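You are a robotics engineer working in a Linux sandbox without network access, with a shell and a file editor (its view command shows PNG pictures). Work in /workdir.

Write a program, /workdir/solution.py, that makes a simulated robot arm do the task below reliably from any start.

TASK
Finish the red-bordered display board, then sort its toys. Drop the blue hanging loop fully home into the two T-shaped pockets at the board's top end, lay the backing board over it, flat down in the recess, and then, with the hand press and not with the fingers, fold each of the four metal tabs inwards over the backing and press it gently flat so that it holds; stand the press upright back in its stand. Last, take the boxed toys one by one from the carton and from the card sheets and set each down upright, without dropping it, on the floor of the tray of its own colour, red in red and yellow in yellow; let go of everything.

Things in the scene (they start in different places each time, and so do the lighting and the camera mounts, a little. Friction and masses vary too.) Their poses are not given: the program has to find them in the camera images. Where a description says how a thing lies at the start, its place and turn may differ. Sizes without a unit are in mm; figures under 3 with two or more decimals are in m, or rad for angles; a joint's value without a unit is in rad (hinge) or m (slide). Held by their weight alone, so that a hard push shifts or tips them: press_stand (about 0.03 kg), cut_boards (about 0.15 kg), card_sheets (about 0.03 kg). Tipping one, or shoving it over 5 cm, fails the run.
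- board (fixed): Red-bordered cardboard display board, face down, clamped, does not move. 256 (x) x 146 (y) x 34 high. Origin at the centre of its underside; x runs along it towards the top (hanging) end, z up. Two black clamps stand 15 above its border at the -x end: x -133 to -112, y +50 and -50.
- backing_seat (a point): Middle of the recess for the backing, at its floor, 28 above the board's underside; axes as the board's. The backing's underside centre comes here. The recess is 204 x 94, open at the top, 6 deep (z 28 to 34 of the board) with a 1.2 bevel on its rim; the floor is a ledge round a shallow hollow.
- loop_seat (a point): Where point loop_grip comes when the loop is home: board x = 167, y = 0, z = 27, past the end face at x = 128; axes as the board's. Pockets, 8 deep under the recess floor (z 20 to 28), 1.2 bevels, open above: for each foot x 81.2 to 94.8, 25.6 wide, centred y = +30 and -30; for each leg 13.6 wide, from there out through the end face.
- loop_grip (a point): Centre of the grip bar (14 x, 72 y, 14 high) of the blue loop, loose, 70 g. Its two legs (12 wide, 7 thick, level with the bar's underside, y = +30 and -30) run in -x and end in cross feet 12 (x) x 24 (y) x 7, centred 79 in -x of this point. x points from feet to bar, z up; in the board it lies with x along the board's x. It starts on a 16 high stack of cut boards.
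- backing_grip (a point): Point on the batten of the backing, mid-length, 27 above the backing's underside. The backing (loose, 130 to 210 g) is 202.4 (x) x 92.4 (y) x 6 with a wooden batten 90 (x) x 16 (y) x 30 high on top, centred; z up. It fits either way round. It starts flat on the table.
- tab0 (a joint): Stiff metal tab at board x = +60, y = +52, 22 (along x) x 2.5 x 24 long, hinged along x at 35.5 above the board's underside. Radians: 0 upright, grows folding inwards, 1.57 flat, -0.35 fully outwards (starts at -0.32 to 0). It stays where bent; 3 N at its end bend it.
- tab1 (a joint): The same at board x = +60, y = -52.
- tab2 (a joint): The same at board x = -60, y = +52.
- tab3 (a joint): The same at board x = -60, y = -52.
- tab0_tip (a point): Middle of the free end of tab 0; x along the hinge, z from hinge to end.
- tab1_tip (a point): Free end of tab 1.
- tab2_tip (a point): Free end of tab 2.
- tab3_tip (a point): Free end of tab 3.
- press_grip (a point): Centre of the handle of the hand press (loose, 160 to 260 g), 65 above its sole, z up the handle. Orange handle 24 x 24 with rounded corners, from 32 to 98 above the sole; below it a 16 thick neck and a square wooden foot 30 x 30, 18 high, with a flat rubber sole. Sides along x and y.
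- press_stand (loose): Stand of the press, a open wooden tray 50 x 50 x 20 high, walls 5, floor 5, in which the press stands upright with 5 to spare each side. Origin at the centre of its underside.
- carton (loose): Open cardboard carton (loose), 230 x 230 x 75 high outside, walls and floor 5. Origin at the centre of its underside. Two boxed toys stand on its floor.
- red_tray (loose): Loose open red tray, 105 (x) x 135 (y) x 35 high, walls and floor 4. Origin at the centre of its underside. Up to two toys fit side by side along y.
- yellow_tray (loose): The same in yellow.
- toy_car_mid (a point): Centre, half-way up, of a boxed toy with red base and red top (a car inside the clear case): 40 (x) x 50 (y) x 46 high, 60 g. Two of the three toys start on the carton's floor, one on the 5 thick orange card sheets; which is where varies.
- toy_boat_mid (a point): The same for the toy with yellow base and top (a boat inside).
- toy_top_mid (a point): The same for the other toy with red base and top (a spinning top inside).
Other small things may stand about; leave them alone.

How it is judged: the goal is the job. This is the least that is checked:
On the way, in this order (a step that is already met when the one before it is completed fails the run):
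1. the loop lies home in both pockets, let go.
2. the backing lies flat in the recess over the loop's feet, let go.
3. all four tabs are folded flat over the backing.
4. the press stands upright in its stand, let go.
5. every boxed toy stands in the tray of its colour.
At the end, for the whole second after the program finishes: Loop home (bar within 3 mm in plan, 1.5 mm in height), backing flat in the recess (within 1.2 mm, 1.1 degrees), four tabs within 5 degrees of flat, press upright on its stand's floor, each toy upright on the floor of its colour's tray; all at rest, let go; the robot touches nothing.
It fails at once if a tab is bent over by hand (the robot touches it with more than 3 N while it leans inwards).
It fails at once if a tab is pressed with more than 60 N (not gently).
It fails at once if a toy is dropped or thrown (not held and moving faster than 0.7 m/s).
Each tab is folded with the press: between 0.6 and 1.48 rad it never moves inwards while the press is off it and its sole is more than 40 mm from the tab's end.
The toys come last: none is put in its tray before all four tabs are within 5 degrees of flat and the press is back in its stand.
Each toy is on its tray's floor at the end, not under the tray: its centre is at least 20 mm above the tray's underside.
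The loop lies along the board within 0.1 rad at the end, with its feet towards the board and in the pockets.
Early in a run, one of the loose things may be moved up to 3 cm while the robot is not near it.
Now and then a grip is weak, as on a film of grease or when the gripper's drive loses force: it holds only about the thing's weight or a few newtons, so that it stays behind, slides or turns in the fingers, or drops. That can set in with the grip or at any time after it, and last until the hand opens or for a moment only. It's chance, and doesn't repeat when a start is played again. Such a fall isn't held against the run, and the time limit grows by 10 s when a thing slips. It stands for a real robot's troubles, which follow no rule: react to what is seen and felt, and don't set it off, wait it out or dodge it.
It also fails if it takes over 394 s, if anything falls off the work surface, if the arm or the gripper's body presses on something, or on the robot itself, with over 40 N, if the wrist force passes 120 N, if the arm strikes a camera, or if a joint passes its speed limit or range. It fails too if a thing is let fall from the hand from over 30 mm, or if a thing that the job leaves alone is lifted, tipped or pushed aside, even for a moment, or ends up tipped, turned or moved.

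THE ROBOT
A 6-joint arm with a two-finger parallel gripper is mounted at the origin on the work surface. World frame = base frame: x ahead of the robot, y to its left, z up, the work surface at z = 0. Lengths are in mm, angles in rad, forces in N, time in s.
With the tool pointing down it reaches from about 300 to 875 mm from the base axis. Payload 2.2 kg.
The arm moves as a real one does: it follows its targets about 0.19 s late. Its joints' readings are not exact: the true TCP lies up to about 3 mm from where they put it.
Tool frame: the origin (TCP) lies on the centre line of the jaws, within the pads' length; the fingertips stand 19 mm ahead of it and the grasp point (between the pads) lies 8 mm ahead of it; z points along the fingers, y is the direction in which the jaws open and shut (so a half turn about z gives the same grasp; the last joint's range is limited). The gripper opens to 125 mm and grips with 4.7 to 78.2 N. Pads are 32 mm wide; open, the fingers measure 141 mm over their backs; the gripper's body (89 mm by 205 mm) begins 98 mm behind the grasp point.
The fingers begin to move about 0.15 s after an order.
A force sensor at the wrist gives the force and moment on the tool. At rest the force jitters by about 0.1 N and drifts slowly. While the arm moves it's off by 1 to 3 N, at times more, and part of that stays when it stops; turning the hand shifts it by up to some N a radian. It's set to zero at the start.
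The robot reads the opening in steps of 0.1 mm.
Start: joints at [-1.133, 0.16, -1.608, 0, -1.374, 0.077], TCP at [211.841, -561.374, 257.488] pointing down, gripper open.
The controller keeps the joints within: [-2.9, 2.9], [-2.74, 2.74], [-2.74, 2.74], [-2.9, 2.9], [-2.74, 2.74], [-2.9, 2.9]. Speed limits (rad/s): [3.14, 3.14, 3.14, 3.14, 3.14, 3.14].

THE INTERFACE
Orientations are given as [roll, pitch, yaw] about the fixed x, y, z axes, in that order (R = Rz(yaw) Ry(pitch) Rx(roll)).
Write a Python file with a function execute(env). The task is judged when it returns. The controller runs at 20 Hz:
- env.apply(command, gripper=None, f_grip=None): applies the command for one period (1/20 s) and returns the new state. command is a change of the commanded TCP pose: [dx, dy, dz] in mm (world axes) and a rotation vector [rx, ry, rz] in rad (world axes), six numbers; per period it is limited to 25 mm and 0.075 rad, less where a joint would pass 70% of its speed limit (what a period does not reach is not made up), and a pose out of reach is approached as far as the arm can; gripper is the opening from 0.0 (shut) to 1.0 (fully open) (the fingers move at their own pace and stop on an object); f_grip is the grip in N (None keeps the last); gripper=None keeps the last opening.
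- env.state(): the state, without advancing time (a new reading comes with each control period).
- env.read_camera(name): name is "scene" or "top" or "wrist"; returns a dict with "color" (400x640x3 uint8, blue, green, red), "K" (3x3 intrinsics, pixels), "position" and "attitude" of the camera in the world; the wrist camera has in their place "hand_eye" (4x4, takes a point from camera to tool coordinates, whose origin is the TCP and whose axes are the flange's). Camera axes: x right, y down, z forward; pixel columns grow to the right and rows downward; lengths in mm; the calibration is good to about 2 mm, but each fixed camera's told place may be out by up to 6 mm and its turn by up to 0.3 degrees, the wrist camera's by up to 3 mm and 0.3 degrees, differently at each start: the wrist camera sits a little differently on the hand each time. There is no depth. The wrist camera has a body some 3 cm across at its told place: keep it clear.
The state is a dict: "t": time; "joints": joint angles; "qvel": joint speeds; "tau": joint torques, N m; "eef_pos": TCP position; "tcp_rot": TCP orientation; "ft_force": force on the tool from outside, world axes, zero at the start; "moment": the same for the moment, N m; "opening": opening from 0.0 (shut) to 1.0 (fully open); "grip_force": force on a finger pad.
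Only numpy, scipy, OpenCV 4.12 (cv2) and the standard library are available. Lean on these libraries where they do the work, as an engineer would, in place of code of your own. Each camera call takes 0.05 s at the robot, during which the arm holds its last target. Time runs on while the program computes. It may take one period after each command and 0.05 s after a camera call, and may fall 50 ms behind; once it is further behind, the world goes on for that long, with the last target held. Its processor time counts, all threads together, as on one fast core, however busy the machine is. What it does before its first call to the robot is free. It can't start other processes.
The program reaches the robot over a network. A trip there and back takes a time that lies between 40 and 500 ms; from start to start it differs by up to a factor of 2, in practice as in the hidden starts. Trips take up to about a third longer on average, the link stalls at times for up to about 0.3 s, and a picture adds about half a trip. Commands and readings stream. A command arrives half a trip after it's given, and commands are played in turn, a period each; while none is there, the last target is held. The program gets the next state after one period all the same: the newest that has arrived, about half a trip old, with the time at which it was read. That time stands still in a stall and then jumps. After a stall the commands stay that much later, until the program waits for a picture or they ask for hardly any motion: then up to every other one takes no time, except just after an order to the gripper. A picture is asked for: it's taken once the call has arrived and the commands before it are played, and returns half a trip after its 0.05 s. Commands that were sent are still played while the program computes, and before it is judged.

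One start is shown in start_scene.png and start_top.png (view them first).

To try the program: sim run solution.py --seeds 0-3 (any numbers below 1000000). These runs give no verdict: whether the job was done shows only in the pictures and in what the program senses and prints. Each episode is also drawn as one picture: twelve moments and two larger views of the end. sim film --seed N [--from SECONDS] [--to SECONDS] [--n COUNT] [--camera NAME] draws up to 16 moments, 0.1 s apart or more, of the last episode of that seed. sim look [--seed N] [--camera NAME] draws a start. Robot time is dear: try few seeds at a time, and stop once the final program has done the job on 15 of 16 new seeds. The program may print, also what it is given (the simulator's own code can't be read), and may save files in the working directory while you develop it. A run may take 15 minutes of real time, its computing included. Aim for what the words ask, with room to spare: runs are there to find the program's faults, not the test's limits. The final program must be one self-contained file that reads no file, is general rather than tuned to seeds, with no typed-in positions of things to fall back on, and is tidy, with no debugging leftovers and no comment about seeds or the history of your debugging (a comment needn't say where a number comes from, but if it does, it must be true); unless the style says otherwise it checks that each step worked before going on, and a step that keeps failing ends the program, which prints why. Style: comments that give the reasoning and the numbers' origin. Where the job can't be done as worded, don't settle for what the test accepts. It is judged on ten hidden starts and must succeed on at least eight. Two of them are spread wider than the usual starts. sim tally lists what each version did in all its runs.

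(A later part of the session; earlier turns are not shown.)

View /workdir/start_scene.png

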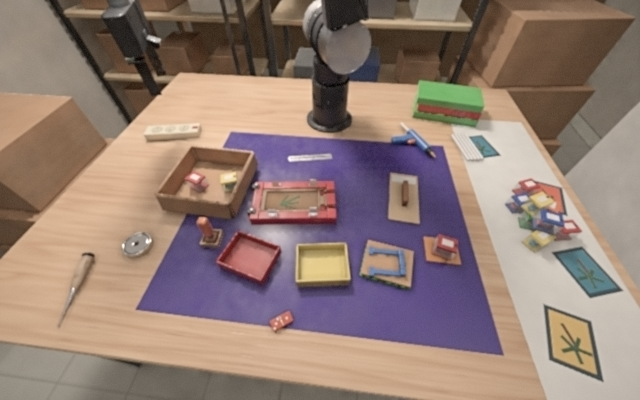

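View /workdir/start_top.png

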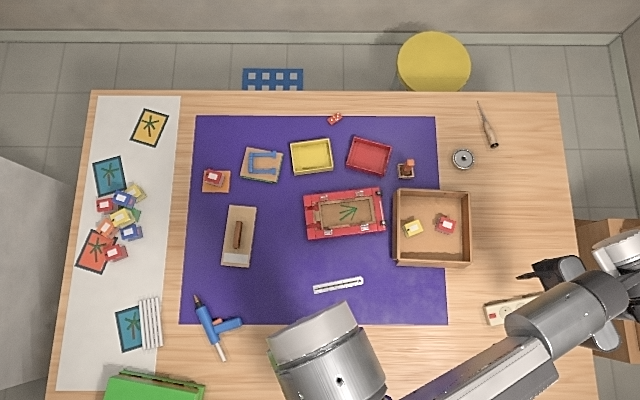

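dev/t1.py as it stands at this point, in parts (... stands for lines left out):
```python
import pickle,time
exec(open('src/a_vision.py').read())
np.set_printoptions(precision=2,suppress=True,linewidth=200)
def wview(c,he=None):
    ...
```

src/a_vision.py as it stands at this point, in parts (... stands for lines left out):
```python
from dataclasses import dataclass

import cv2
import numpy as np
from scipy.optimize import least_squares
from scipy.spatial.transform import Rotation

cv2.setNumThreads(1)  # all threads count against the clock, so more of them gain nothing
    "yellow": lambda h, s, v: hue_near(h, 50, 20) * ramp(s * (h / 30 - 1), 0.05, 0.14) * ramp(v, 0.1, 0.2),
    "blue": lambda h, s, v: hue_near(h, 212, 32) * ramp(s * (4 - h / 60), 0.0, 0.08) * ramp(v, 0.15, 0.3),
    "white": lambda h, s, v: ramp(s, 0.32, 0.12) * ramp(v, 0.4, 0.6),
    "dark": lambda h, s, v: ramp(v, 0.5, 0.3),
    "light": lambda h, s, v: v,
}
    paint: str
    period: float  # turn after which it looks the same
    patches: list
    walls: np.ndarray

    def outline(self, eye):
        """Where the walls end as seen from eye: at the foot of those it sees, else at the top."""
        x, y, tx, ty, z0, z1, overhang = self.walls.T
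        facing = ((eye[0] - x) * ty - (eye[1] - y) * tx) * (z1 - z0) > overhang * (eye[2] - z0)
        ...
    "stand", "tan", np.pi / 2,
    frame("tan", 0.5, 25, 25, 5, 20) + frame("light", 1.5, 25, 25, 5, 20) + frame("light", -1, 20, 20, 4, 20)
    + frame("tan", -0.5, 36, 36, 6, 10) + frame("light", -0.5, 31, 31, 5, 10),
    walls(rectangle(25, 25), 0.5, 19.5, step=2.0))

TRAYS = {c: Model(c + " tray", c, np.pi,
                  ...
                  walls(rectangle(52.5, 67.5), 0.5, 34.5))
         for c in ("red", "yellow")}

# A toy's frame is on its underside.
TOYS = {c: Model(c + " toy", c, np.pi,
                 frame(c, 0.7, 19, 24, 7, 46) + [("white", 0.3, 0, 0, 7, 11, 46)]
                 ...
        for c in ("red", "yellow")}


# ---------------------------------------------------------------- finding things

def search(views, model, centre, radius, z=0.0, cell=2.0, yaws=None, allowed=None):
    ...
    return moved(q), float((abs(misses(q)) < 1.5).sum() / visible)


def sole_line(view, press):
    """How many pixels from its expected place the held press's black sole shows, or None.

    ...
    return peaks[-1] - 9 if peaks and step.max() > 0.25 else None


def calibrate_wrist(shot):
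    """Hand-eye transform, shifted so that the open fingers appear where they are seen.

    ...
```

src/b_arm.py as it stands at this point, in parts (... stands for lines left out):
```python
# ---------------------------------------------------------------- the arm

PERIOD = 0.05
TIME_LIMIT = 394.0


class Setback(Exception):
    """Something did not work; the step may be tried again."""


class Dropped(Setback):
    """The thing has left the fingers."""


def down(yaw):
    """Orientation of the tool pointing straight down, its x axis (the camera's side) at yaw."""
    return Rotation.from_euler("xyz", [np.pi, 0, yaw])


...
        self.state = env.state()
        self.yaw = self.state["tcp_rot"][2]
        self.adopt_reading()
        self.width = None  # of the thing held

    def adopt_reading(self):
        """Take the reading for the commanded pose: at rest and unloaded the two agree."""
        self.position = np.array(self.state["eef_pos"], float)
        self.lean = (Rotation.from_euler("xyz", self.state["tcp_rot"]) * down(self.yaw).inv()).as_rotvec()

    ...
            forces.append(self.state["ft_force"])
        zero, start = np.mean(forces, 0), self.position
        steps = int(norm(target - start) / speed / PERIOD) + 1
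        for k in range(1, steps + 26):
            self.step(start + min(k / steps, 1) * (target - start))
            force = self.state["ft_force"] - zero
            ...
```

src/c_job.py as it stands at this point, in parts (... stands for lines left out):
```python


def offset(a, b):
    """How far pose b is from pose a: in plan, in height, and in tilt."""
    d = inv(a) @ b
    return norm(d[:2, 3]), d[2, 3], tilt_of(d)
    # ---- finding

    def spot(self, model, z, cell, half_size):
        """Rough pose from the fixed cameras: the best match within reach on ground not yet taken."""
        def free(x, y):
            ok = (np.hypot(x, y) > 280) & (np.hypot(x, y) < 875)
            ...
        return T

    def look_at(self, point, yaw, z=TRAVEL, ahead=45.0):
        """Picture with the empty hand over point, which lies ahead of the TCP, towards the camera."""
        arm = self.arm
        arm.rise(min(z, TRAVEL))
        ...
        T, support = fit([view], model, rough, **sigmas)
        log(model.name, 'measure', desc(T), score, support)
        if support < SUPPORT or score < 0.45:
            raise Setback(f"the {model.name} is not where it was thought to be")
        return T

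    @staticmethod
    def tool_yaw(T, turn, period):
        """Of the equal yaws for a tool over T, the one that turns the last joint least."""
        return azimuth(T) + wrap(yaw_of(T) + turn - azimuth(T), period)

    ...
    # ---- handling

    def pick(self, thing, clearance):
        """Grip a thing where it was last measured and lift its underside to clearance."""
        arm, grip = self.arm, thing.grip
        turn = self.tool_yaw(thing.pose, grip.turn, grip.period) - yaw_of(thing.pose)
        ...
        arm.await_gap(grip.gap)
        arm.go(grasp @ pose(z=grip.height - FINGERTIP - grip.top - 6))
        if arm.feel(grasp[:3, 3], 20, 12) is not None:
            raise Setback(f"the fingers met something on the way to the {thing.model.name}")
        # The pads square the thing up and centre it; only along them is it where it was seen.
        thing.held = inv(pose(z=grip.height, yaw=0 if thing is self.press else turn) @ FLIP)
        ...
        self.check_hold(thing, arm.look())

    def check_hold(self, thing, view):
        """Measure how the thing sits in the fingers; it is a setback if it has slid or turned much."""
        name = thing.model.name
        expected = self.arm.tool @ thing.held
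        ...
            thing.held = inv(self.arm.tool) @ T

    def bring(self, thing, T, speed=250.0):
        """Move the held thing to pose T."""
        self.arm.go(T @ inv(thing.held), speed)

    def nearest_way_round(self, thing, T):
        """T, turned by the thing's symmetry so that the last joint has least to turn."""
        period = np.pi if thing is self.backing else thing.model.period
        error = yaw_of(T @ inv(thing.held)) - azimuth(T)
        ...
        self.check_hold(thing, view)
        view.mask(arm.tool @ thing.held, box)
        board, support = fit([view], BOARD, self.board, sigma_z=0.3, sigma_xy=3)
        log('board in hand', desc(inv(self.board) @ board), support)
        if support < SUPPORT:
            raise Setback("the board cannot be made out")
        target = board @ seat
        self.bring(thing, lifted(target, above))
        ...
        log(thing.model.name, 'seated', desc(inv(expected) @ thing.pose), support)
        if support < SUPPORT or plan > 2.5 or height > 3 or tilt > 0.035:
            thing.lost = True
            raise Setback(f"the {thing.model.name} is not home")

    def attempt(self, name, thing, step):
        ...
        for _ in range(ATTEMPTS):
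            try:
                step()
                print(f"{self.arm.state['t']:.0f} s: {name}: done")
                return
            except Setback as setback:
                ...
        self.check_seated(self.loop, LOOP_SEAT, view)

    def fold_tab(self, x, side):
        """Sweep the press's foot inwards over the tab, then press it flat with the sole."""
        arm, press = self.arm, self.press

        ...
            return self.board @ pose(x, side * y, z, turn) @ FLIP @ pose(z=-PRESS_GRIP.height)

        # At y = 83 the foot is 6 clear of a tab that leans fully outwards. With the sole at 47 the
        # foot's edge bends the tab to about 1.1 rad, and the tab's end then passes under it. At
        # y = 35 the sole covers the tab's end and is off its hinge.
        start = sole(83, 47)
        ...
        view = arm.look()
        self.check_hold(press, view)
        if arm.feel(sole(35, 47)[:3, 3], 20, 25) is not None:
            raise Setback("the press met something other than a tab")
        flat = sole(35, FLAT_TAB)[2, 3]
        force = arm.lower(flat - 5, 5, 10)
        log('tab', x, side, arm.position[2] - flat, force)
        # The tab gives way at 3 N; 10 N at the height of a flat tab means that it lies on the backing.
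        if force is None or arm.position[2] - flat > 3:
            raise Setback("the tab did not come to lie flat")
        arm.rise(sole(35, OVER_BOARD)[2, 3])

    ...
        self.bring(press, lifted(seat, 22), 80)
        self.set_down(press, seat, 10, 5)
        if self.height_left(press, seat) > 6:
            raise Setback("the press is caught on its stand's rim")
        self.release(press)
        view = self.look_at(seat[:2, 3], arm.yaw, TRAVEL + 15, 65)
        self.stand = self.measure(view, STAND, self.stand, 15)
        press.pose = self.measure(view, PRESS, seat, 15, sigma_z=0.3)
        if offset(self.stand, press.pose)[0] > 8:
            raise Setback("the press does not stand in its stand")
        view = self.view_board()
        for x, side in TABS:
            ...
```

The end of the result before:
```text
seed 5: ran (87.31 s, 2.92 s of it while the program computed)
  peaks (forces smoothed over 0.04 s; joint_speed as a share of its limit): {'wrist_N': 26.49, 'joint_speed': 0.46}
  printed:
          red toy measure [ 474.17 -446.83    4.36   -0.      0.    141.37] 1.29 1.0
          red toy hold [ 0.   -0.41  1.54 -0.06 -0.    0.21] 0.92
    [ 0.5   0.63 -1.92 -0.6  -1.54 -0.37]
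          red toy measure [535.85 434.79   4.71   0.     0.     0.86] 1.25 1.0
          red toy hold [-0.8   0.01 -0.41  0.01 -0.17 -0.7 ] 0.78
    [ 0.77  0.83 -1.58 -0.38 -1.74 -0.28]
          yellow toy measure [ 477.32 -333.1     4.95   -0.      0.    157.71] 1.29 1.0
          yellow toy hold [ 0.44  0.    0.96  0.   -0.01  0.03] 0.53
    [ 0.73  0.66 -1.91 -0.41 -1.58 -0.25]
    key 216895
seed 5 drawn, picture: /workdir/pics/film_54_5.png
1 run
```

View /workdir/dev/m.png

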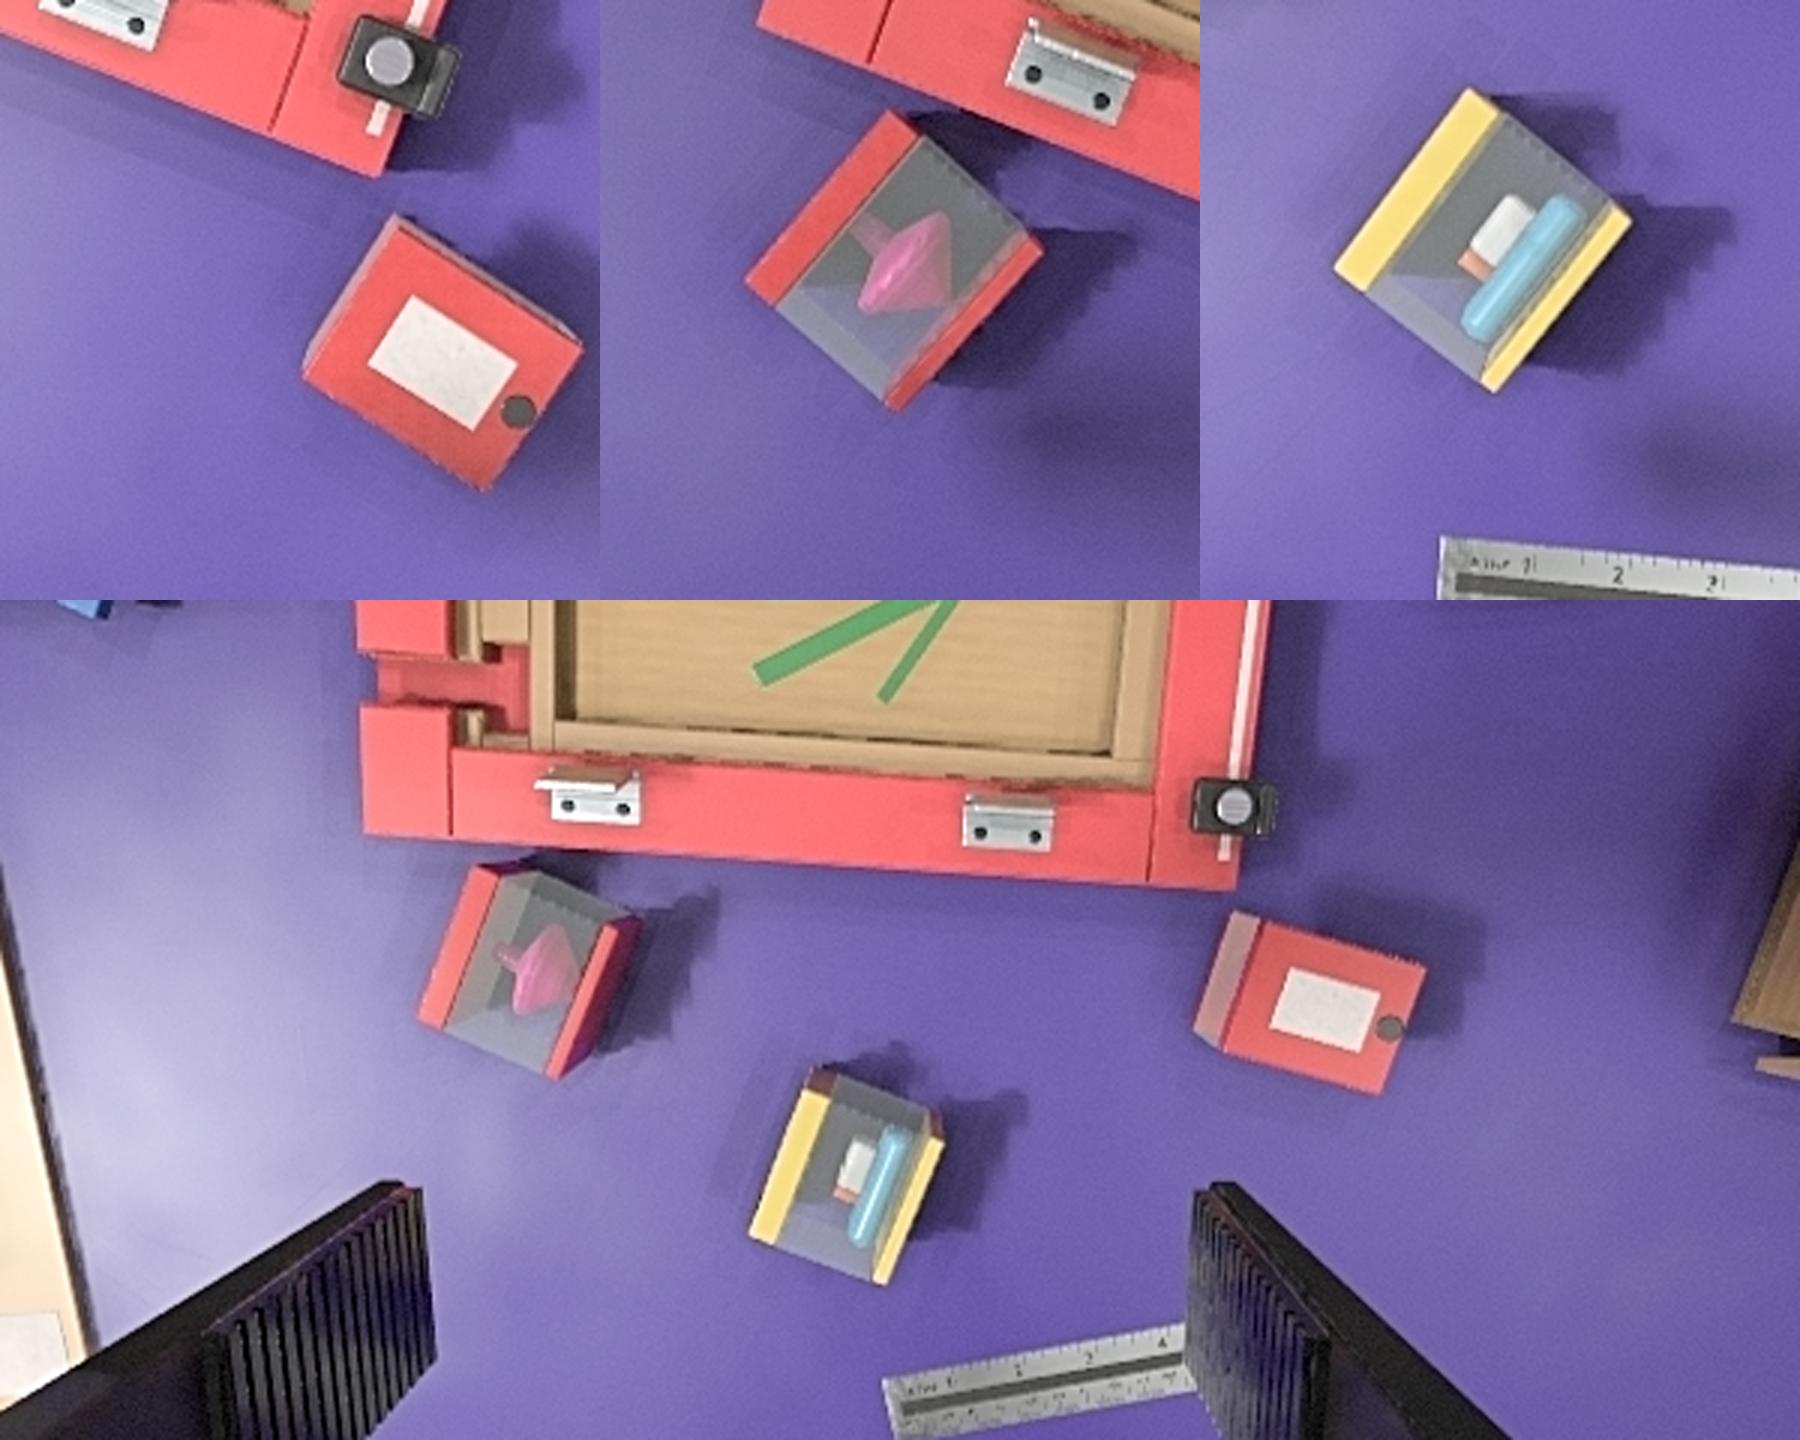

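```bash
cd /workdir; python3 - <<'E'
s=open('src/a_vision.py').read()
a=s.index("# A toy's frame is on its underside.");b=s.index("# ---------------------------------------------------------------- finding things")
s=s[:a]+'''# A toy's frame is on its underside. From near by, the white label tells it from a tray or the
# board. The top camera smears the label; there the card or carton under a toy tells it from the
# heap of other boxes on the table.
TOYS = {c: Model(c + " toy", c, np.pi,
                 frame(c, 0.7, 19, 24, 6, 46) + [("white", 0.6, 0, 0, 7, 11, 46), (c, -0.6, 0, 0, 7, 11, 46)]
                 + frame("white", -0.7, 19, 24, 6, 46) + frame(c, -0.2, 30, 35, 6, 46),
                 walls(rectangle(20, 25), 37, 46, step=2.0))
        for c in ("red", "yellow")}
DISTANT_TOYS = {c: replace(model, patches=frame(c, 0.7, 19, 24, 7, 46) + [("white", 0.3, 0, 0, 7, 11, 46)]
                           + frame(c, -0.6, 36, 41, 8, 46) + frame("tan", 0.3, 36, 42, 9, 5)
                           + frame("white", -0.2, 50, 55, 16, 5))
                for c, model in TOYS.items()}


@dataclass(eq=False)
class Fallen(Model):
    """A thing on its side. The origin is on the ground under where it is gripped, x runs to its top."""
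    width: float  # across it
    base: float   # from the origin to its underside
    axis: float   # height of its middle


def fallen_toy(colour, width, height):
    """Two stripes with the grey of the clear case between: the lid, 9 thick, and the base, 5."""
    w = width / 2
    return Fallen(
        colour + " toy", colour, 2 * np.pi,
        [(colour, 0.55, 13.5, 0, 4, w - 2, height), (colour, 0.35, -25.5, 0, 2, w - 2, height),
         (colour, -0.7, -7, 0, 14, w - 2, height), ("grey", 0.3, -3, 0, 10, w - 2, height)]
        + both_sides(colour, -0.2, 13.5, w + 7, 4, 4, height),
        np.vstack([walls(line, height, height + 0.1, False, 2.0) for line in (
            [(9, w), (9, -w), (18, -w), (18, w), (9, w)], [(-28, w), (-28, -w)], [(-23, -w), (-23, w)])]),
        width, 28, height / 2)


FALLEN_TOYS = {c: [fallen_toy(c, 50, 40), fallen_toy(c, 40, 50)] for c in TOYS}
FALLEN_PRESS = Fallen(
    "press", "orange", 2 * np.pi,
    [("orange", 0.9, 0, 0, 30, 8, 24), ("grey", 0.25, -40, 0, 5, 5, 20), ("tan", 0.15, -56, 0, 7, 12, 30),
     ("orange", -0.3, 42, 0, 5, 9, 24)] + both_sides("orange", -0.6, 0, 21, 30, 4, 24),
    walls(rectangle(33, 12), 7, 20, step=2.0, margin=5.0), 24, 65, 14)


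'''+s[b:]
s=s.replace("import dataclass","import dataclass, replace")
s=s.replace('''    "dark": lambda''','''    "grey": lambda h, s, v: ramp(s, 0.35, 0.2) * ramp(v, 0.15, 0.3),
    "dark": lambda''')
a=s.index("def sole_line");b=s.index("def calibrate_wrist")
s=s[:a]+'''def sole_lines(view, press):
    """Where the held press's black sole may be: pixels from its expected place, likeliest first.

    Between the fingers this line is the one sure mark on the press, whose handle mirrors what is
    around it. A slide of 7 mm or a turn of 1.5 degrees moves it by 3 pixels.
    """
    strip = cv2.getRectSubPix(view.ycc[..., 0].copy(), (31, 21), tuple(view.project(carry(press, (15, 0, 2)))))
    rows = np.log(np.median(strip, axis=1) + 10)
    step = rows[2:] - rows[:-2]  # from the dark rubber to the lighter wood
    peaks, _ = find_peaks(step, height=max(0.15, 0.55 * step.max()))
    return peaks[np.argsort(rows[peaks])] - 9


'''+s[b:]
s=s.replace("from scipy.spatial","from scipy.signal import find_peaks\nfrom scipy.spatial")
open('src/a_vision.py','w').write(s)

s=open('src/b_arm.py').read()
s=s.replace("TIME_LIMIT = 394.0\n","")
s=s.replace('''class Dropped(Setback):
    """The thing has left the fingers."""
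''','''class Dropped(Setback):
    """The thing has left the fingers."""


class Failure(Exception):
    """A step keeps failing; the program ends."""
''')
s=s.replace("steps + 26","steps + 36")
s=s.replace('''        self.width = None  # of the thing held
''','''        self.width = None  # of the thing held
        self.force = 0.0   # ordered grip
        # At the start the arm hangs some mm off its target, and closes on it with the first move.
        self.move(self.position + [0, 0, 5], lean=self.lean)
''')
a=s.index("    def close");b=s.index("    def look")
s=s[:a]+'''    def close(self, width, force, slack):
        """Grip a thing of known width; from then on every step watches that it is still there."""
        self.force = force
        self.step(gripper=0.0, f_grip=force)
        for _ in range(50):
            if self.state["grip_force"] > 1 and self.gap < width + slack or self.gap < width - 5:
                break
            self.step()
        self.wait(0.5)
        if not width - 3 < self.gap < width + slack:
            raise Setback(f"the fingers closed to {self.gap:.0f} mm, not {width:.0f}")
        self.check_force()
        self.width = width

    def check_force(self):
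        if self.state["grip_force"] < 0.4 * self.force:
            raise Setback(f"the grip is down to {self.state['grip_force']:.0f} N")

'''+s[b:]
open('src/b_arm.py','w').write(s)
E
cat > src/c_job.py <<'E'


# ---------------------------------------------------------------- the job

@dataclass
class Grip:
    width: float    # of the thing between the pads
    gap: float      # of the fingers before and after
    height: float   # of the TCP above the thing's underside
    top: float      # of the thing, above its underside
    turn: float     # of the tool against the thing
    period: float   # turn that gives an equal grip
    force: float


# The loop is held across its bar, so that the pads take the legs' weight and set its turn; the
# fingertips stop 2.5 mm above what it lies on. Backing and press are held at their grip points,
# 8 mm ahead of the TCP; round the press the fingers open hardly wider than its stand, which may
# stand against the carton. A toy is held by its narrow side, or by the other if that is blocked.
LOOP_GRIP = Grip(14, 34, 21.5, 14, np.pi / 2, np.pi, 50)
BACKING_GRIP = Grip(16, 38, 35, 36, 0, np.pi, 60)
PRESS_GRIP = Grip(24, 36, 73, 98, 0, np.pi / 2, 70)
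TOY_GRIP = Grip(40, 54, 35, 46, np.pi / 2, np.pi, 30)
WIDE_TOY_GRIP = Grip(50, 64, 35, 46, 0, np.pi, 30)

# In the board's frame.
LOOP_SEAT = pose(167, 0, 20)
BACKING_SEAT = pose(0, 0, 28)
SPARE_PLACE = pose(78, 0, 34)  # on the backing, clear of batten and tabs: level and of known height
TABS = [(-60, -1), (60, -1), (60, 1), (-60, 1)]  # x, side
FLAT_TAB = 36.75  # top of a folded tab: the hinge's 35.5 and half of its 2.5

STAND_FLOOR, TRAY_FLOOR = 5.0, 4.0

# Heights at which a held thing's underside passes over the others.
OVER_BOARD = 72.0   # tabs 60, batten 64
OVER_CARTON = 90.0  # 75
OVER_PRESS = 117.0  # 103
TRAVEL = 145.0      # of the empty hand's TCP; the fingertips are 19 lower

ATTEMPTS = 5
SUPPORT = 0.5  # least support of a fit to believe it; true fits have 0.7 to 1
FLIP = np.diag([1.0, -1, -1, 1])  # from a level frame to a tool pointing down


@dataclass(eq=False)
class Thing:
    model: Model
    grip: Grip
    pose: np.ndarray          # where it last rested
    fallen: list = ()         # its models when on its side
    start: np.ndarray = None  # where it first rested: a level place to put it back on
    lost_at: np.ndarray = None  # where the hand was when it lost the thing
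    held: np.ndarray = None   # its pose in the tool's frame


def lifted(T, dz):
    return pose(z=dz) @ T


def pitch(angle):
    return transform(np.zeros(3), Rotation.from_euler("y", angle))


def offset(a, b):
    """How far pose b is from pose a: in plan, in height, and in tilt."""
    d = inv(a) @ b
    return norm(d[:2, 3]), d[2, 3], tilt_of(d)


def tool_yaw(T, turn, period):
    """Of the equal yaws for a tool over T, the one that turns the last joint least."""
    return azimuth(T) + wrap(yaw_of(T) + turn - azimuth(T), period)


class Job:
    def __init__(self, env):
        self.arm = Arm(env)
        self.top, self.scene = self.arm.fixed_view("top"), self.arm.fixed_view("scene")
        # Large, plain things first: each rules its own place out for those that follow.
        self.taken = []
        self.board = self.spot(BOARD, 0, 6, (140, 85))
        self.trays = {c: self.spot(model, 0, 5, (65, 80)) for c, model in TRAYS.items()}
        self.loop = Thing(LOOP, LOOP_GRIP, self.spot(LOOP, 16, 4, (30, 40)))
        self.backing = Thing(BACKING, BACKING_GRIP, self.spot(BACKING, 0, 5, (110, 55)))
        self.toys = [Thing(TOYS[c], TOY_GRIP, self.spot(DISTANT_TOYS[c], 5, 3, (40, 45)), FALLEN_TOYS[c])
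                     for c in ("red", "red", "yellow")]
        self.press = Thing(PRESS, PRESS_GRIP, self.spot(PRESS, STAND_FLOOR, 3, (30, 30)), [FALLEN_PRESS])
        self.stand = None
        self.sole_mark = 0
        self.folded = set()
        self.arm.wait(0.3)
        self.arm.adopt_reading()

    # ---- finding

    def spot(self, model, z, cell, half_size):
        """Rough pose from the fixed cameras: the best match within reach on ground not yet taken."""
        def free(x, y):
            ok = (np.hypot(x, y) > 280) & (np.hypot(x, y) < 875)
            for T, (hx, hy) in self.taken:
                u, v = (r[0] * x + r[1] * y + r[3] for r in inv(T)[:2])
                ok &= (abs(u) > hx) | (abs(v) > hy)
            return ok

        # The press is a speck from above, but the only upright orange column in both pictures.
        views, yaws = ([self.top, self.scene], [0.0]) if model is PRESS else ([self.top], None)
        T, score = search(views, model, (450, 0), 620, z, cell, yaws, free)
        log(model.name, 'spot', desc(T), score)
        self.taken.append((T, half_size))
        return T

    def look_at(self, point, yaw, z=TRAVEL, ahead=45.0):
        """Picture with the empty hand over point, which lies ahead of the TCP, towards the camera."""
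        arm = self.arm
        arm.rise(TRAVEL)
        arm.open(MAX_OPENING, wait=False)
        arm.go(pose(*point[:2], z, yaw) @ pose(-ahead) @ FLIP)
        arm.await_gap(MAX_OPENING)
        return arm.look()

    @staticmethod
    def measure(view, model, guess, radius=50.0, allowed=None, **sigmas):
        """Exact pose of a level thing. The usual radius covers a rough pose's error and a 3 cm nudge."""
        cell = 3.0 if model in (BOARD, BACKING) else 1.5
        rough, score = search([view], model, guess[:2, 3], radius, guess[2, 3], cell, allowed=allowed)
        T, support = fit([view], model, rough, **sigmas)
        log(model.name, 'measure', desc(T), score, support)
        if support < SUPPORT or score < model.least_score:
            raise Setback(f"the {model.name} is not where it was thought to be")
        return T

    def view_board(self, x=0.0):
        """With the board lying across the picture, its length fixes its height well."""
        view = self.look_at(carry(self.board, (x, 0, 0)), tool_yaw(self.board, np.pi / 2, np.pi), ahead=40)
        self.board = self.measure(view, BOARD, self.board, 30, sigma_z=0.3 if x else 5)
        return view

    def view_tray(self, colour):
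        tray = self.trays[colour]
        view = self.look_at(tray[:2, 3], tool_yaw(tray, 0, np.pi))
        self.trays[colour] = self.measure(view, TRAYS[colour], tray)
        return view

    def away_from_twin(self, thing):
        """Rules out the place of a thing that looks the same."""
        twins = [t.pose[:2, 3] for t in self.toys if t is not thing and t.model is thing.model]
        return (lambda x, y: np.hypot(x - twins[0][0], y - twins[0][1]) > 30) if twins else None

    def locate(self, thing):
        """Measure where a thing rests now, and stand it up if it has fallen over."""
        if thing.lost_at is None or norm(thing.lost_at - thing.pose[:2, 3]) < 30:
            yaw = tool_yaw(thing.pose, thing.grip.turn, thing.grip.period)
            # The press is seen from straight above, where its handle is a square.
            z, ahead = {PRESS: (TRAVEL + 15, 65), BACKING: (TRAVEL, 20)}.get(thing.model, (TRAVEL, 45))
            view = self.look_at(thing.pose[:2, 3], yaw, z, ahead)
            try:
                thing.pose = self.measure(view, thing.model, thing.pose, allowed=self.away_from_twin(thing),
                                          sigma_z=0.3 if thing is self.press else 1.5)
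                thing.lost_at = None
                if thing.start is None:
                    thing.start = thing.pose
                return view
            except Setback:
                pass
        return self.retrieve(thing)

    def retrieve(self, thing):
        """Search for a thing that may lie at any height, on a slant or on its side."""
        models, allowed = [thing.model, *thing.fallen], self.away_from_twin(thing)
        large = thing in (self.loop, self.backing)

        def best(views, model, centre, radius, cell):
            # It lies on the table, on the board, or somewhere between.
            return max((search(views, model, centre, radius, z, cell, allowed=allowed) for z in (2, 18, 34)),
                       key=lambda found: found[1])

        centre = thing.pose[:2, 3] if thing.lost_at is None else thing.lost_at
        yaw = np.arctan2(centre[1], centre[0])
        overview = self.look_at(centre, yaw, 250, 10)
        leads = sorted((best([overview], m, centre, 140, 4.0 if large else 2.5) for m in models), key=lambda f: -f[1])
        for lead, _ in leads:
            log('lead', desc(lead), _)
            # Two pictures 70 mm apart give the height.
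            views = [self.look_at(lead[:2, 3], yaw, TRAVEL + 35, ahead) for ahead in (70, 0)]
            fits = []
            for model in models:
                rough, score = best(views, model, lead[:2, 3], 45, 3.0 if large else 1.5)
                T, support = fit(views, model, rough, sigma_z=15, sigma_tilt=0.3 if large else 0.003,
                                 reaches=(14, 14, 9, 9, 5, 3, 2) if large else (9, 5, 3, 2))
                log('   fit', type(model).__name__, desc(T), score, support)
                if support > SUPPORT and score > model.least_score:
                    fits.append((support + score, T, model))
            if fits:
                _, thing.pose, model = max(fits, key=lambda found: found[0])
                thing.lost_at = None
                if model is thing.model:
                    return views[0]
                self.stand_up(thing, model)
                return self.locate(thing)
        raise Setback(f"the {thing.model.name} cannot be found")

    # ---- handling

    def grasp(self, thing, tool, reach, width, gap):
        """Close on a thing with the tool at the given pose, feeling the way for the last `reach` mm."""
        arm, before = self.arm, tool @ pose(z=-reach)
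        arm.open(gap, wait=False)
        arm.go(lifted(before, max(TRAVEL - before[2, 3], 0)))
        arm.await_gap(gap)
        arm.go(before)
        if arm.feel(tool[:3, 3], 20, 10) is not None:
            if norm(arm.position - tool[:3, 3]) > 5:
                if thing in self.toys:
                    thing.grip = WIDE_TOY_GRIP if thing.grip is TOY_GRIP else TOY_GRIP
                raise Setback(f"the fingers met something on the way to the {thing.model.name}")
            arm.rise(arm.position[2] + 1.5)  # they touched the ground beside it, deep enough for a grip
        # A thing that lies askew is wider until it is lifted and the pads square it up.
        arm.close(width, thing.grip.force, slack=7)
        thing.held = inv(pose(*(arm.position - tool[:3, 3])) @ tool) @ thing.pose

    def pick(self, thing, clearance):
        """Grip a thing where it was last measured and lift its underside to clearance."""
        arm, grip = self.arm, thing.grip
        turn = tool_yaw(thing.pose, grip.turn, grip.period) - yaw_of(thing.pose)
        if thing is self.press:  # it is square, so its x may as well be the tool's
            thing.pose, turn = thing.pose @ pose(yaw=turn), 0.0
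        self.grasp(thing, thing.pose @ pose(z=grip.height, yaw=turn) @ FLIP,
                   grip.top + 6 + FINGERTIP - grip.height, grip.width, grip.gap)
        if thing is self.press:
            self.sole_mark = next(iter(sole_lines(arm.look(), arm.tool @ thing.held)), 0)
        arm.rise(max(clearance, thing.pose[2, 3] + 40) + grip.height)
        self.check_hold(thing, arm.look())
        arm.check_force()

    def check_hold(self, thing, view):
        """Measure how the thing sits in the fingers; it is a setback if it has slid or turned much."""
        expected = self.arm.tool @ thing.held
        if thing is self.press:
            log('sole', sole_lines(view, expected), self.sole_mark)
            firm = any(abs(sole_lines(view, expected) - self.sole_mark) <= 2)
        else:
            T, support = fit([view], thing.model, expected, sigma_z=4, sigma_tilt=0.02, sigma_xy=3)
            plan, height, tilt = offset(expected, T)
            log(thing.model.name, 'hold', desc(inv(expected) @ T), support)
            firm = support > 0.4 and plan < 6 and abs(height) < 6 and tilt < 0.08
            if firm and thing not in self.toys:  # a lid is too small to improve on the grasp
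                thing.held = inv(self.arm.tool) @ T
        if not firm:
            raise Setback(f"the {thing.model.name} has moved in the fingers")

    def bring(self, thing, T, speed=250.0):
        """Move the held thing to pose T."""
        self.arm.go(T @ inv(thing.held), speed)

    def nearest_way_round(self, thing, T):
        """T, turned by the thing's symmetry so that the last joint has least to turn."""
        period = np.pi if thing is self.backing else thing.model.period
        error = yaw_of(T @ inv(thing.held)) - azimuth(T)
        return T @ pose(yaw=wrap(error, period) - error)

    def set_down(self, thing, T, speed, force):
        """Lower the thing until it bears or is 3 mm past T. Returns how far above T it stopped."""
        z = (T @ inv(thing.held))[2, 3]
        f = self.arm.lower(z - 3, speed, force)
        log(thing.model.name, 'set down', self.arm.position[2] - z, f)
        return self.arm.position[2] - z

    def release(self, thing, T, gap=None):
        thing.pose, thing.held = T, None
        self.arm.open(gap or thing.grip.gap)

    def stand_up(self, thing, fallen):
        """Pick up a thing that lies on its side and stand it on the spare place.

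        The hand leans by 35 degrees to grip and by 55 the other way to set down, so that its body
        stays above the carton. At either lean the pads' corners reach 25 mm below the TCP.
        """
        arm, gap = self.arm, fallen.width + 16
        turn = tool_yaw(thing.pose, 0, np.pi) - yaw_of(thing.pose)
        self.grasp(thing, thing.pose @ pose(z=27) @ pitch(np.radians(35)) @ pose(yaw=turn) @ FLIP,
                   60, fallen.width, gap)
        place = self.board @ SPARE_PLACE
        upright = place @ pose(-fallen.axis, 0, fallen.base, np.pi) @ pitch(-np.pi / 2)
        arm.rise(OVER_PRESS + 70, 80)
        self.bring(thing, lifted(upright, OVER_PRESS - place[2, 3]), 150)
        self.bring(thing, lifted(upright, 15), 80)
        self.set_down(thing, lifted(upright, -3), 8, 5)
        self.release(thing, place, gap)
        arm.go(arm.tool @ pose(z=-60), 80)
        arm.rise(TRAVEL + 40)

    def empty_hand(self, thing):
        """After a setback: put the thing on a level place if it is still held, and get clear."""
        arm = self.arm
        try:
            if arm.width is not None and tilt_of(thing.held @ FLIP) < 0.5:
                places = [thing.pose if thing.start is None else thing.start]
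                if thing is self.press:
                    places.append(self.board @ SPARE_PLACE)
                place = min(places, key=lambda T: norm(T[:2, 3] - arm.position[:2]))
                place = self.nearest_way_round(thing, place)
                sag = min(thing.grip.height, 45)  # the most it can have slid and still be held
                if norm(place[:2, 3] - arm.position[:2]) > 15:
                    arm.rise(OVER_PRESS + sag + thing.grip.height)
                self.bring(thing, lifted(place, (arm.tool @ thing.held)[2, 3] - place[2, 3]), 150)
                self.bring(thing, lifted(place, sag), 80)
                self.set_down(thing, lifted(place, -3), 10, 5)
                thing.pose, thing.held = place, None
        except Dropped:
            pass
        if thing.held is not None:
            thing.lost_at, thing.held = arm.tool[:2, 3], None
        arm.open(max(thing.grip.gap, min(arm.gap + 12, MAX_OPENING)), wait=False)
        arm.wait(1.0)
        arm.rise(TRAVEL)

    def attempt(self, name, thing, step):
        """Run a step until it works. Every step starts by looking, so it can start from any setback."""
        for _ in range(ATTEMPTS):
            try:
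                step()
                print(f"{self.arm.state['t']:.0f} s: {name}: done")
                return
            except Setback as setback:
                reason = setback
                print(f"{self.arm.state['t']:.0f} s: {name}: {reason}")
            if thing is not None:
                self.empty_hand(thing)
        raise Failure(f"{name} failed {ATTEMPTS} times; the last time, {reason}")

    # ---- loop and backing

    def is_home(self, thing, seat):
        """Thing and board are measured in one picture. On a rim it would be 3 mm high or more."""
        view = self.view_board(70 if thing is self.loop else 0)
        expected = self.board @ seat
        T, support = fit([view], thing.model, expected, sigma_z=6, sigma_tilt=0.03)
        plan, height, tilt = offset(expected, T)
        log(thing.model.name, 'seated', desc(inv(expected) @ T), support)
        return support > SUPPORT and plan < 2.5 and height < 2.5 and tilt < 0.025

    def seat(self, thing, seat, above, shift):
        """Put loop or backing in its seat in the board.

        The play is 0.8 mm, less than the arm's and the camera's errors. So the held thing and the
        board are measured in one picture, from `above` the seat, which cancels both. The `shift`
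        along the board is the one that shows the board's end as a clean edge.
        """
        arm = self.arm
        self.locate(thing)
        if offset(self.board @ seat, thing.pose)[0] < 6 and self.is_home(thing, seat):
            return
        self.pick(thing, OVER_BOARD)
        seat = inv(self.board) @ self.nearest_way_round(thing, self.board @ seat)
        if thing is self.backing:
            shift *= np.sign((seat @ inv(thing.held))[0, 0])  # towards the camera's end
        self.bring(thing, self.board @ pose(shift, 0, OVER_BOARD - seat[2, 3]) @ seat)
        self.bring(thing, self.board @ pose(shift, 0, above) @ seat)
        view = arm.look()
        self.check_hold(thing, view)
        if thing is self.backing:
            view.mask(arm.tool @ thing.held, ((-102, 102), (-47, 47), (0, 6)))
        board, support = fit([view], BOARD, self.board, sigma_z=0.3, sigma_xy=3)
        log('board in hand', desc(inv(self.board) @ board), support)
        if support < SUPPORT:
            raise Setback("the board cannot be made out")
        target = board @ seat
        self.bring(thing, lifted(target, above))
        self.bring(thing, lifted(target, 10 if thing is self.backing else 16), 60)
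        # The arm gives way enough for the bevels to guide the thing in under 14 N. If it stops on
        # them, it mostly drops home once let go; if not, it is gripped again where it lies.
        height = self.set_down(thing, target, 6, 14)
        self.release(thing, lifted(target, max(height, 0)))
        if not self.is_home(thing, seat):
            thing.lost_at = thing.pose[:2, 3] + 31
            raise Setback(f"the {thing.model.name} is not home")

    # ---- tabs

    def fold_tab(self, x, side):
        """Sweep the press's foot inwards over the tab, then press it flat with the sole."""
        arm, press = self.arm, self.press
        # The jaws close along the board's y, so that the push bears on a pad and not on friction.
        turn = tool_yaw(self.board, 0, np.pi) - yaw_of(self.board)

        def tool(y, z):
            return self.board @ pose(x, side * y, z, turn) @ inv(press.held)

        # At y = 83 the foot is 6 clear of a tab that leans fully outwards. With the sole at 47 the
        # foot's edge bends the tab to about 1.1 rad, and the tab's end then passes under it; that
        # takes some 8 N. At y = 35 the sole covers the tab's end and is off its hinge.
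        arm.go(lifted(tool(83, 0), arm.position[2] - tool(83, 0)[2, 3]))
        self.check_hold(press, arm.look())
        arm.check_force()
        arm.go(tool(83, 47), 80)
        if arm.feel(tool(35, 47)[:3, 3], 13, 18) is not None:
            raise Setback("the press met something other than a tab")
        flat = tool(35, FLAT_TAB)[2, 3]
        force = arm.lower(flat - 5, 5, 10)
        log('tab', x, side, arm.position[2] - flat, force)
        # A tab gives way at 3 N, so 10 N at the height of a flat tab means that it lies on the
        # backing. The force peaks at about twice that before the arm stops.
        if force is None or arm.position[2] - flat > 3.5:
            raise Setback("the tab did not come to lie flat")
        self.folded.add((x, side))
        arm.rise(tool(35, OVER_BOARD)[2, 3])

    def find_stand(self, view, guess):
        """The carton or the press may hide the stand in part; then the guess is the best there is."""
        try:
            self.stand = self.measure(view, STAND, guess, 15, sigma_z=0.5)
        except Setback:
            self.stand = guess

    def return_press(self):
        arm, press = self.arm, self.press
        arm.rise(OVER_CARTON + press.grip.height)
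        above = lifted(self.nearest_way_round(press, self.stand), OVER_CARTON)
        self.bring(press, above @ pose(-35))  # from here the stand shows beside the foot
        view = arm.look()
        self.check_hold(press, view)
        self.find_stand(view, self.stand)
        seat = lifted(self.nearest_way_round(press, self.stand), STAND_FLOOR)
        press.start = seat
        self.bring(press, lifted(seat, OVER_CARTON - STAND_FLOOR))
        self.bring(press, lifted(seat, 25), 80)
        if self.set_down(press, seat, 10, 5) > 10:
            raise Setback("the press is caught on its stand's rim")
        self.release(press, seat)

    def press_is_home(self):
        """The foot has 5 mm to spare each way, and on the rim it would be 15 mm higher."""
        plan, height, _ = offset(self.stand, self.press.pose)
        return plan < 8 and height < STAND_FLOOR + 8

    def fold_tabs(self):
        press = self.press
        view = self.locate(press)
        if self.stand is None:
            self.find_stand(view, lifted(press.pose, -STAND_FLOOR))
        if len(self.folded) < len(TABS) or not self.press_is_home():
            self.pick(press, OVER_CARTON)
            for tab in TABS:
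                if tab not in self.folded:
                    self.fold_tab(*tab)
            self.return_press()
            self.find_stand(self.locate(press), self.stand)
            if not self.press_is_home():
                raise Setback("the press does not stand in its stand")
        view = self.view_board()
        for x, side in TABS:  # a folded tab hides the backing under it
            under = [(x + dx, side * y, FLAT_TAB) for dx in (-7, 0, 7) for y in (31, 35, 39, 43)]
            log('tab look', view.share("tan", carry(self.board, under)))
            if view.share("tan", carry(self.board, under)) > 0.6:
                self.folded.discard((x, side))
        if len(self.folded) < len(TABS):
            raise Setback("a tab does not cover the backing")

    # ---- toys

    def in_tray(self, toy):
        """The toy's pose in its tray's frame if it stands on the tray's floor, else None."""
        T = inv(self.trays[toy.model.paint]) @ toy.pose
        return T if abs(T[0, 3]) < 32 and abs(T[1, 3]) < 47 and T[2, 3] < TRAY_FLOOR + 8 else None

    def place_for(self, toy):
        """Where in its tray a toy goes: alone in the middle, else 9 mm from the wall and the other."""
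        twin = next((t for t in self.toys if t is not toy and t.model is toy.model), None)
        other = None if twin is None else self.in_tray(twin)
        y = 0.0 if twin is None else 29.5 if other is None else -np.sign(other[1, 3]) * 29.5
        # The jaws lie across the tray, where there is room to open them.
        return self.trays[toy.model.paint] @ pose(0, y, TRAY_FLOOR, np.pi / 2 - toy.grip.turn)

    def is_sorted(self, toy):
        """Does it stand in its tray, and leave room if its twin is still to come?"""
        T = self.in_tray(toy)
        if T is None:
            return False
        waiting = any(t.model is toy.model and self.in_tray(t) is None for t in self.toys)
        return not waiting or abs(T[1, 3]) - 25 * abs(T[1, 1]) - 20 * abs(T[1, 0]) > -2

    def sort_toy(self, toy):
        colour = toy.model.paint
        if toy.lost_at is not None:  # its fall may have moved the tray
            self.view_tray(colour)
        self.locate(toy)
        if self.is_sorted(toy):
            return
        self.pick(toy, OVER_PRESS)
        place = self.nearest_way_round(toy, self.place_for(toy))
        self.bring(toy, lifted(place, OVER_PRESS - TRAY_FLOOR))
        self.bring(toy, lifted(place, 50), 120)
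        # A toy that has slid in the fingers bears early, but one on the rim stops 31 mm high.
        if self.set_down(toy, place, 15, 5) > 25:
            raise Setback("the toy is caught on something")
        self.release(toy, place)
        toy.pose = self.measure(self.view_tray(colour), toy.model, place, 20, sigma_z=3)
        if not self.is_sorted(toy):
            raise Setback("the toy does not stand where it should")

    def run(self):
        self.attempt("finding the board", None, self.view_board)
        self.attempt("loop", self.loop, lambda: self.seat(self.loop, LOOP_SEAT, 20, -18))
        self.attempt("backing", self.backing, lambda: self.seat(self.backing, BACKING_SEAT, 38, 8))
        self.attempt("tabs", self.press, self.fold_tabs)
        for colour in self.trays:
            self.attempt(f"finding the {colour} tray", None, lambda: self.view_tray(colour))
        for toy in self.toys:
            self.attempt(toy.model.name, toy, lambda: self.sort_toy(toy))


def execute(env):
    try:
        Job(env).run()
    except Failure as failure:
        print(f"Giving up: {failure}.")
E
python3 - <<'E'
s=open('/workdir/src/a_vision.py').read()
s=s.replace('''    walls: np.ndarray

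''','''    walls: np.ndarray
    least_score: float = field(default=0.45, kw_only=True)  # of a search; true matches have about 1

''').replace("dataclass, replace","dataclass, field, replace")
s=s.replace("walls(rectangle(25, 25), 0.5, 19.5, step=2.0))","walls(rectangle(25, 25), 0.5, 19.5, step=2.0), least_score=0.25)")
open('/workdir/src/a_vision.py','w').write(s)
s=open('/workdir/src/c_job.py').read()
s=s.replace("    lost_at: np.ndarray = None  # where the hand was when it lost the thing\n","    lost_at: np.ndarray = None  # where the hand was when it lost the thing\n    askew: bool = False       # it is known not to lie level\n")
s=s.replace("thing.lost_at = thing.pose[:2, 3] + 31","thing.askew = True")
s=s.replace("if thing.lost_at is None or norm(thing.lost_at - thing.pose[:2, 3]) < 30:","if not thing.askew and (thing.lost_at is None or norm(thing.lost_at - thing.pose[:2, 3]) < 30):")
s=s.replace('''                thing.lost_at = None
                if model is''','''                thing.lost_at, thing.askew = None, tilt_of(thing.pose) > 0.03
                if model is''')
s=s.replace("        thing.pose, thing.held = T, None\n","        thing.pose, thing.held, thing.askew = T, None, False\n").replace("thing.pose, thing.held = place, None","thing.pose, thing.held, thing.askew = place, None, False")
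open('/workdir/src/c_job.py','w').write(s)
E
cat > dev/t10.py <<'E'
__name__='x'
exec(open('dev/t2.py').read().split("if 1:")[0])
def best(views,m,c,r,cell): return max((search(views,m,c,r,z,cell) for z in (2,18,34)),key=lambda f:f[1])
l,p=pickle.load(open('dev/d/tipped.pkl','rb'));he=calibrate_wrist(p[0])
for i,c,col in((5,(400,-60),'red'),(8,(400,140),'red'),(11,(330,40),'yellow')):
    vs=[wview(p[i],he),wview(p[12],he)]
    for m in [TOYS[col]]+FALLEN_TOYS[col]:
        t=time.process_time();F,fs=best(vs[1:],m,c,100,2.5);t=time.process_time()-t
        T,s=best(vs,m,c,60,1.5);T,q=fit(vs,m,T,sigma_z=15);print(i,desc(F)[:3],round(fs,2),round(t,2),desc(T),round(s,2),round(q,2))
l,p=pickle.load(open('dev/d/run_206942.pkl','rb'));he=calibrate_wrist(p[0])
vs=[wview(c,he) for c in p if 90<c['state']['t']<99]
for m in (PRESS,FALLEN_PRESS):
    F,fs=best(vs[:1],m,(620,-270),140,2.5);T,s=best(vs,m,F[:2,3],45,1.5);T,q=fit(vs,m,T,sigma_z=15);print(desc(F)[:3],round(fs,2),desc(T),round(s,2),round(q,2))
FLIP=np.diag([1.,-1,-1,1])
for c in p:
  if 66<c['state']['t']<85: v=wview(c,he);print(sole_lines(v,v.camera@inv(he)@inv(pose(z=73)@FLIP)))
l,p=pickle.load(open('dev/d/run_218371.pkl','rb'));he=calibrate_wrist(p[0])
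v=wview([c for c in p if 240<c['state']['t']<247][0],he)
for col,c in (('yellow',(688,80)),('red',(646,-103)),('red',(655,-34))):
  for m in [TOYS[col]]+FALLEN_TOYS[col]:
    T,s=best([v],m,c,30,1.5);T,q=fit([v],m,T,sigma_z=15);print(col,desc(T),round(s,2),round(q,2))
E
python3 dev/t10.py
```

```text
5 [389.76 -96.16   2.  ] 1.23 0.03 [387.61 -97.89  -0.46  -0.    -0.   164.82] 1.27 0.89
5 [410.68 -74.09   2.  ] 0.55 0.04 [ 414.49 -103.55   13.86    0.     -0.    163.79] 0.54 0.24
5 [389.36 -88.05   2.  ] 0.64 0.03 [389.04 -93.28  -1.14  -0.     0.    73.94] 0.64 0.4
8 [447.71 111.97   2.  ] 0.69 0.03 [447.14 121.06 -12.43   0.     0.   159.47] 0.65 0.24
8 [398.52 143.21   2.  ] 0.96 0.04 [399.76 144.35   0.02  -0.    -0.    65.53] 1.06 1.0
8 [402.34 139.11   2.  ] 1.0 0.03 [395.26 146.39  -9.94  -0.    -0.    65.46] 0.93 0.95
11 [338.68  42.44  34.  ] 0.66 0.03 [329.77  43.85 -26.99  -0.     0.   158.66] 0.56 0.52
11 [334.95  46.16   2.  ] 1.03 0.04 [333.29  48.27  -0.13  -0.     0.    68.64] 1.13 1.0
11 [338.22  47.58   2.  ] 1.04 0.03 [328.72  50.07  -9.83  -0.     0.    68.66] 1.03 0.95
[ 594.69 -226.23    2.  ] 0.73 [ 588.83 -207.67    5.5    -0.      0.     10.59] 0.68 0.2
[ 584.95 -208.59    2.  ] 1.28 [ 582.29 -206.84    4.6     0.      0.     75.64] 1.29 0.86
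[2]
[3]
[3]
[3]
yellow [688.58  80.69  -0.05  -0.     0.     4.67] 1.09 1.0
yellow [ 687.12   80.41    8.53    0.     -0.   -175.32] 0.44 0.55
yellow [697.54  76.31  -0.65   0.     0.     4.71] 0.53 0.26
red [ 646.1  -104.02    2.95    0.     -0.     -6.81] 1.18 0.99
red [ 650.98 -111.04    0.2     0.     -0.     -6.81] 0.64 0.47
red [647.09 -97.04 -14.35  -0.    -0.   -18.92] 0.68 0.39
red [653.22 -45.46  -1.54  -0.     0.   172.61] 1.13 1.0
red [648.29 -58.15  -0.5    0.    -0.   174.31] 0.6 0.6
red [654.23 -43.39   6.52   0.    -0.   178.26] 0.68 0.58
```

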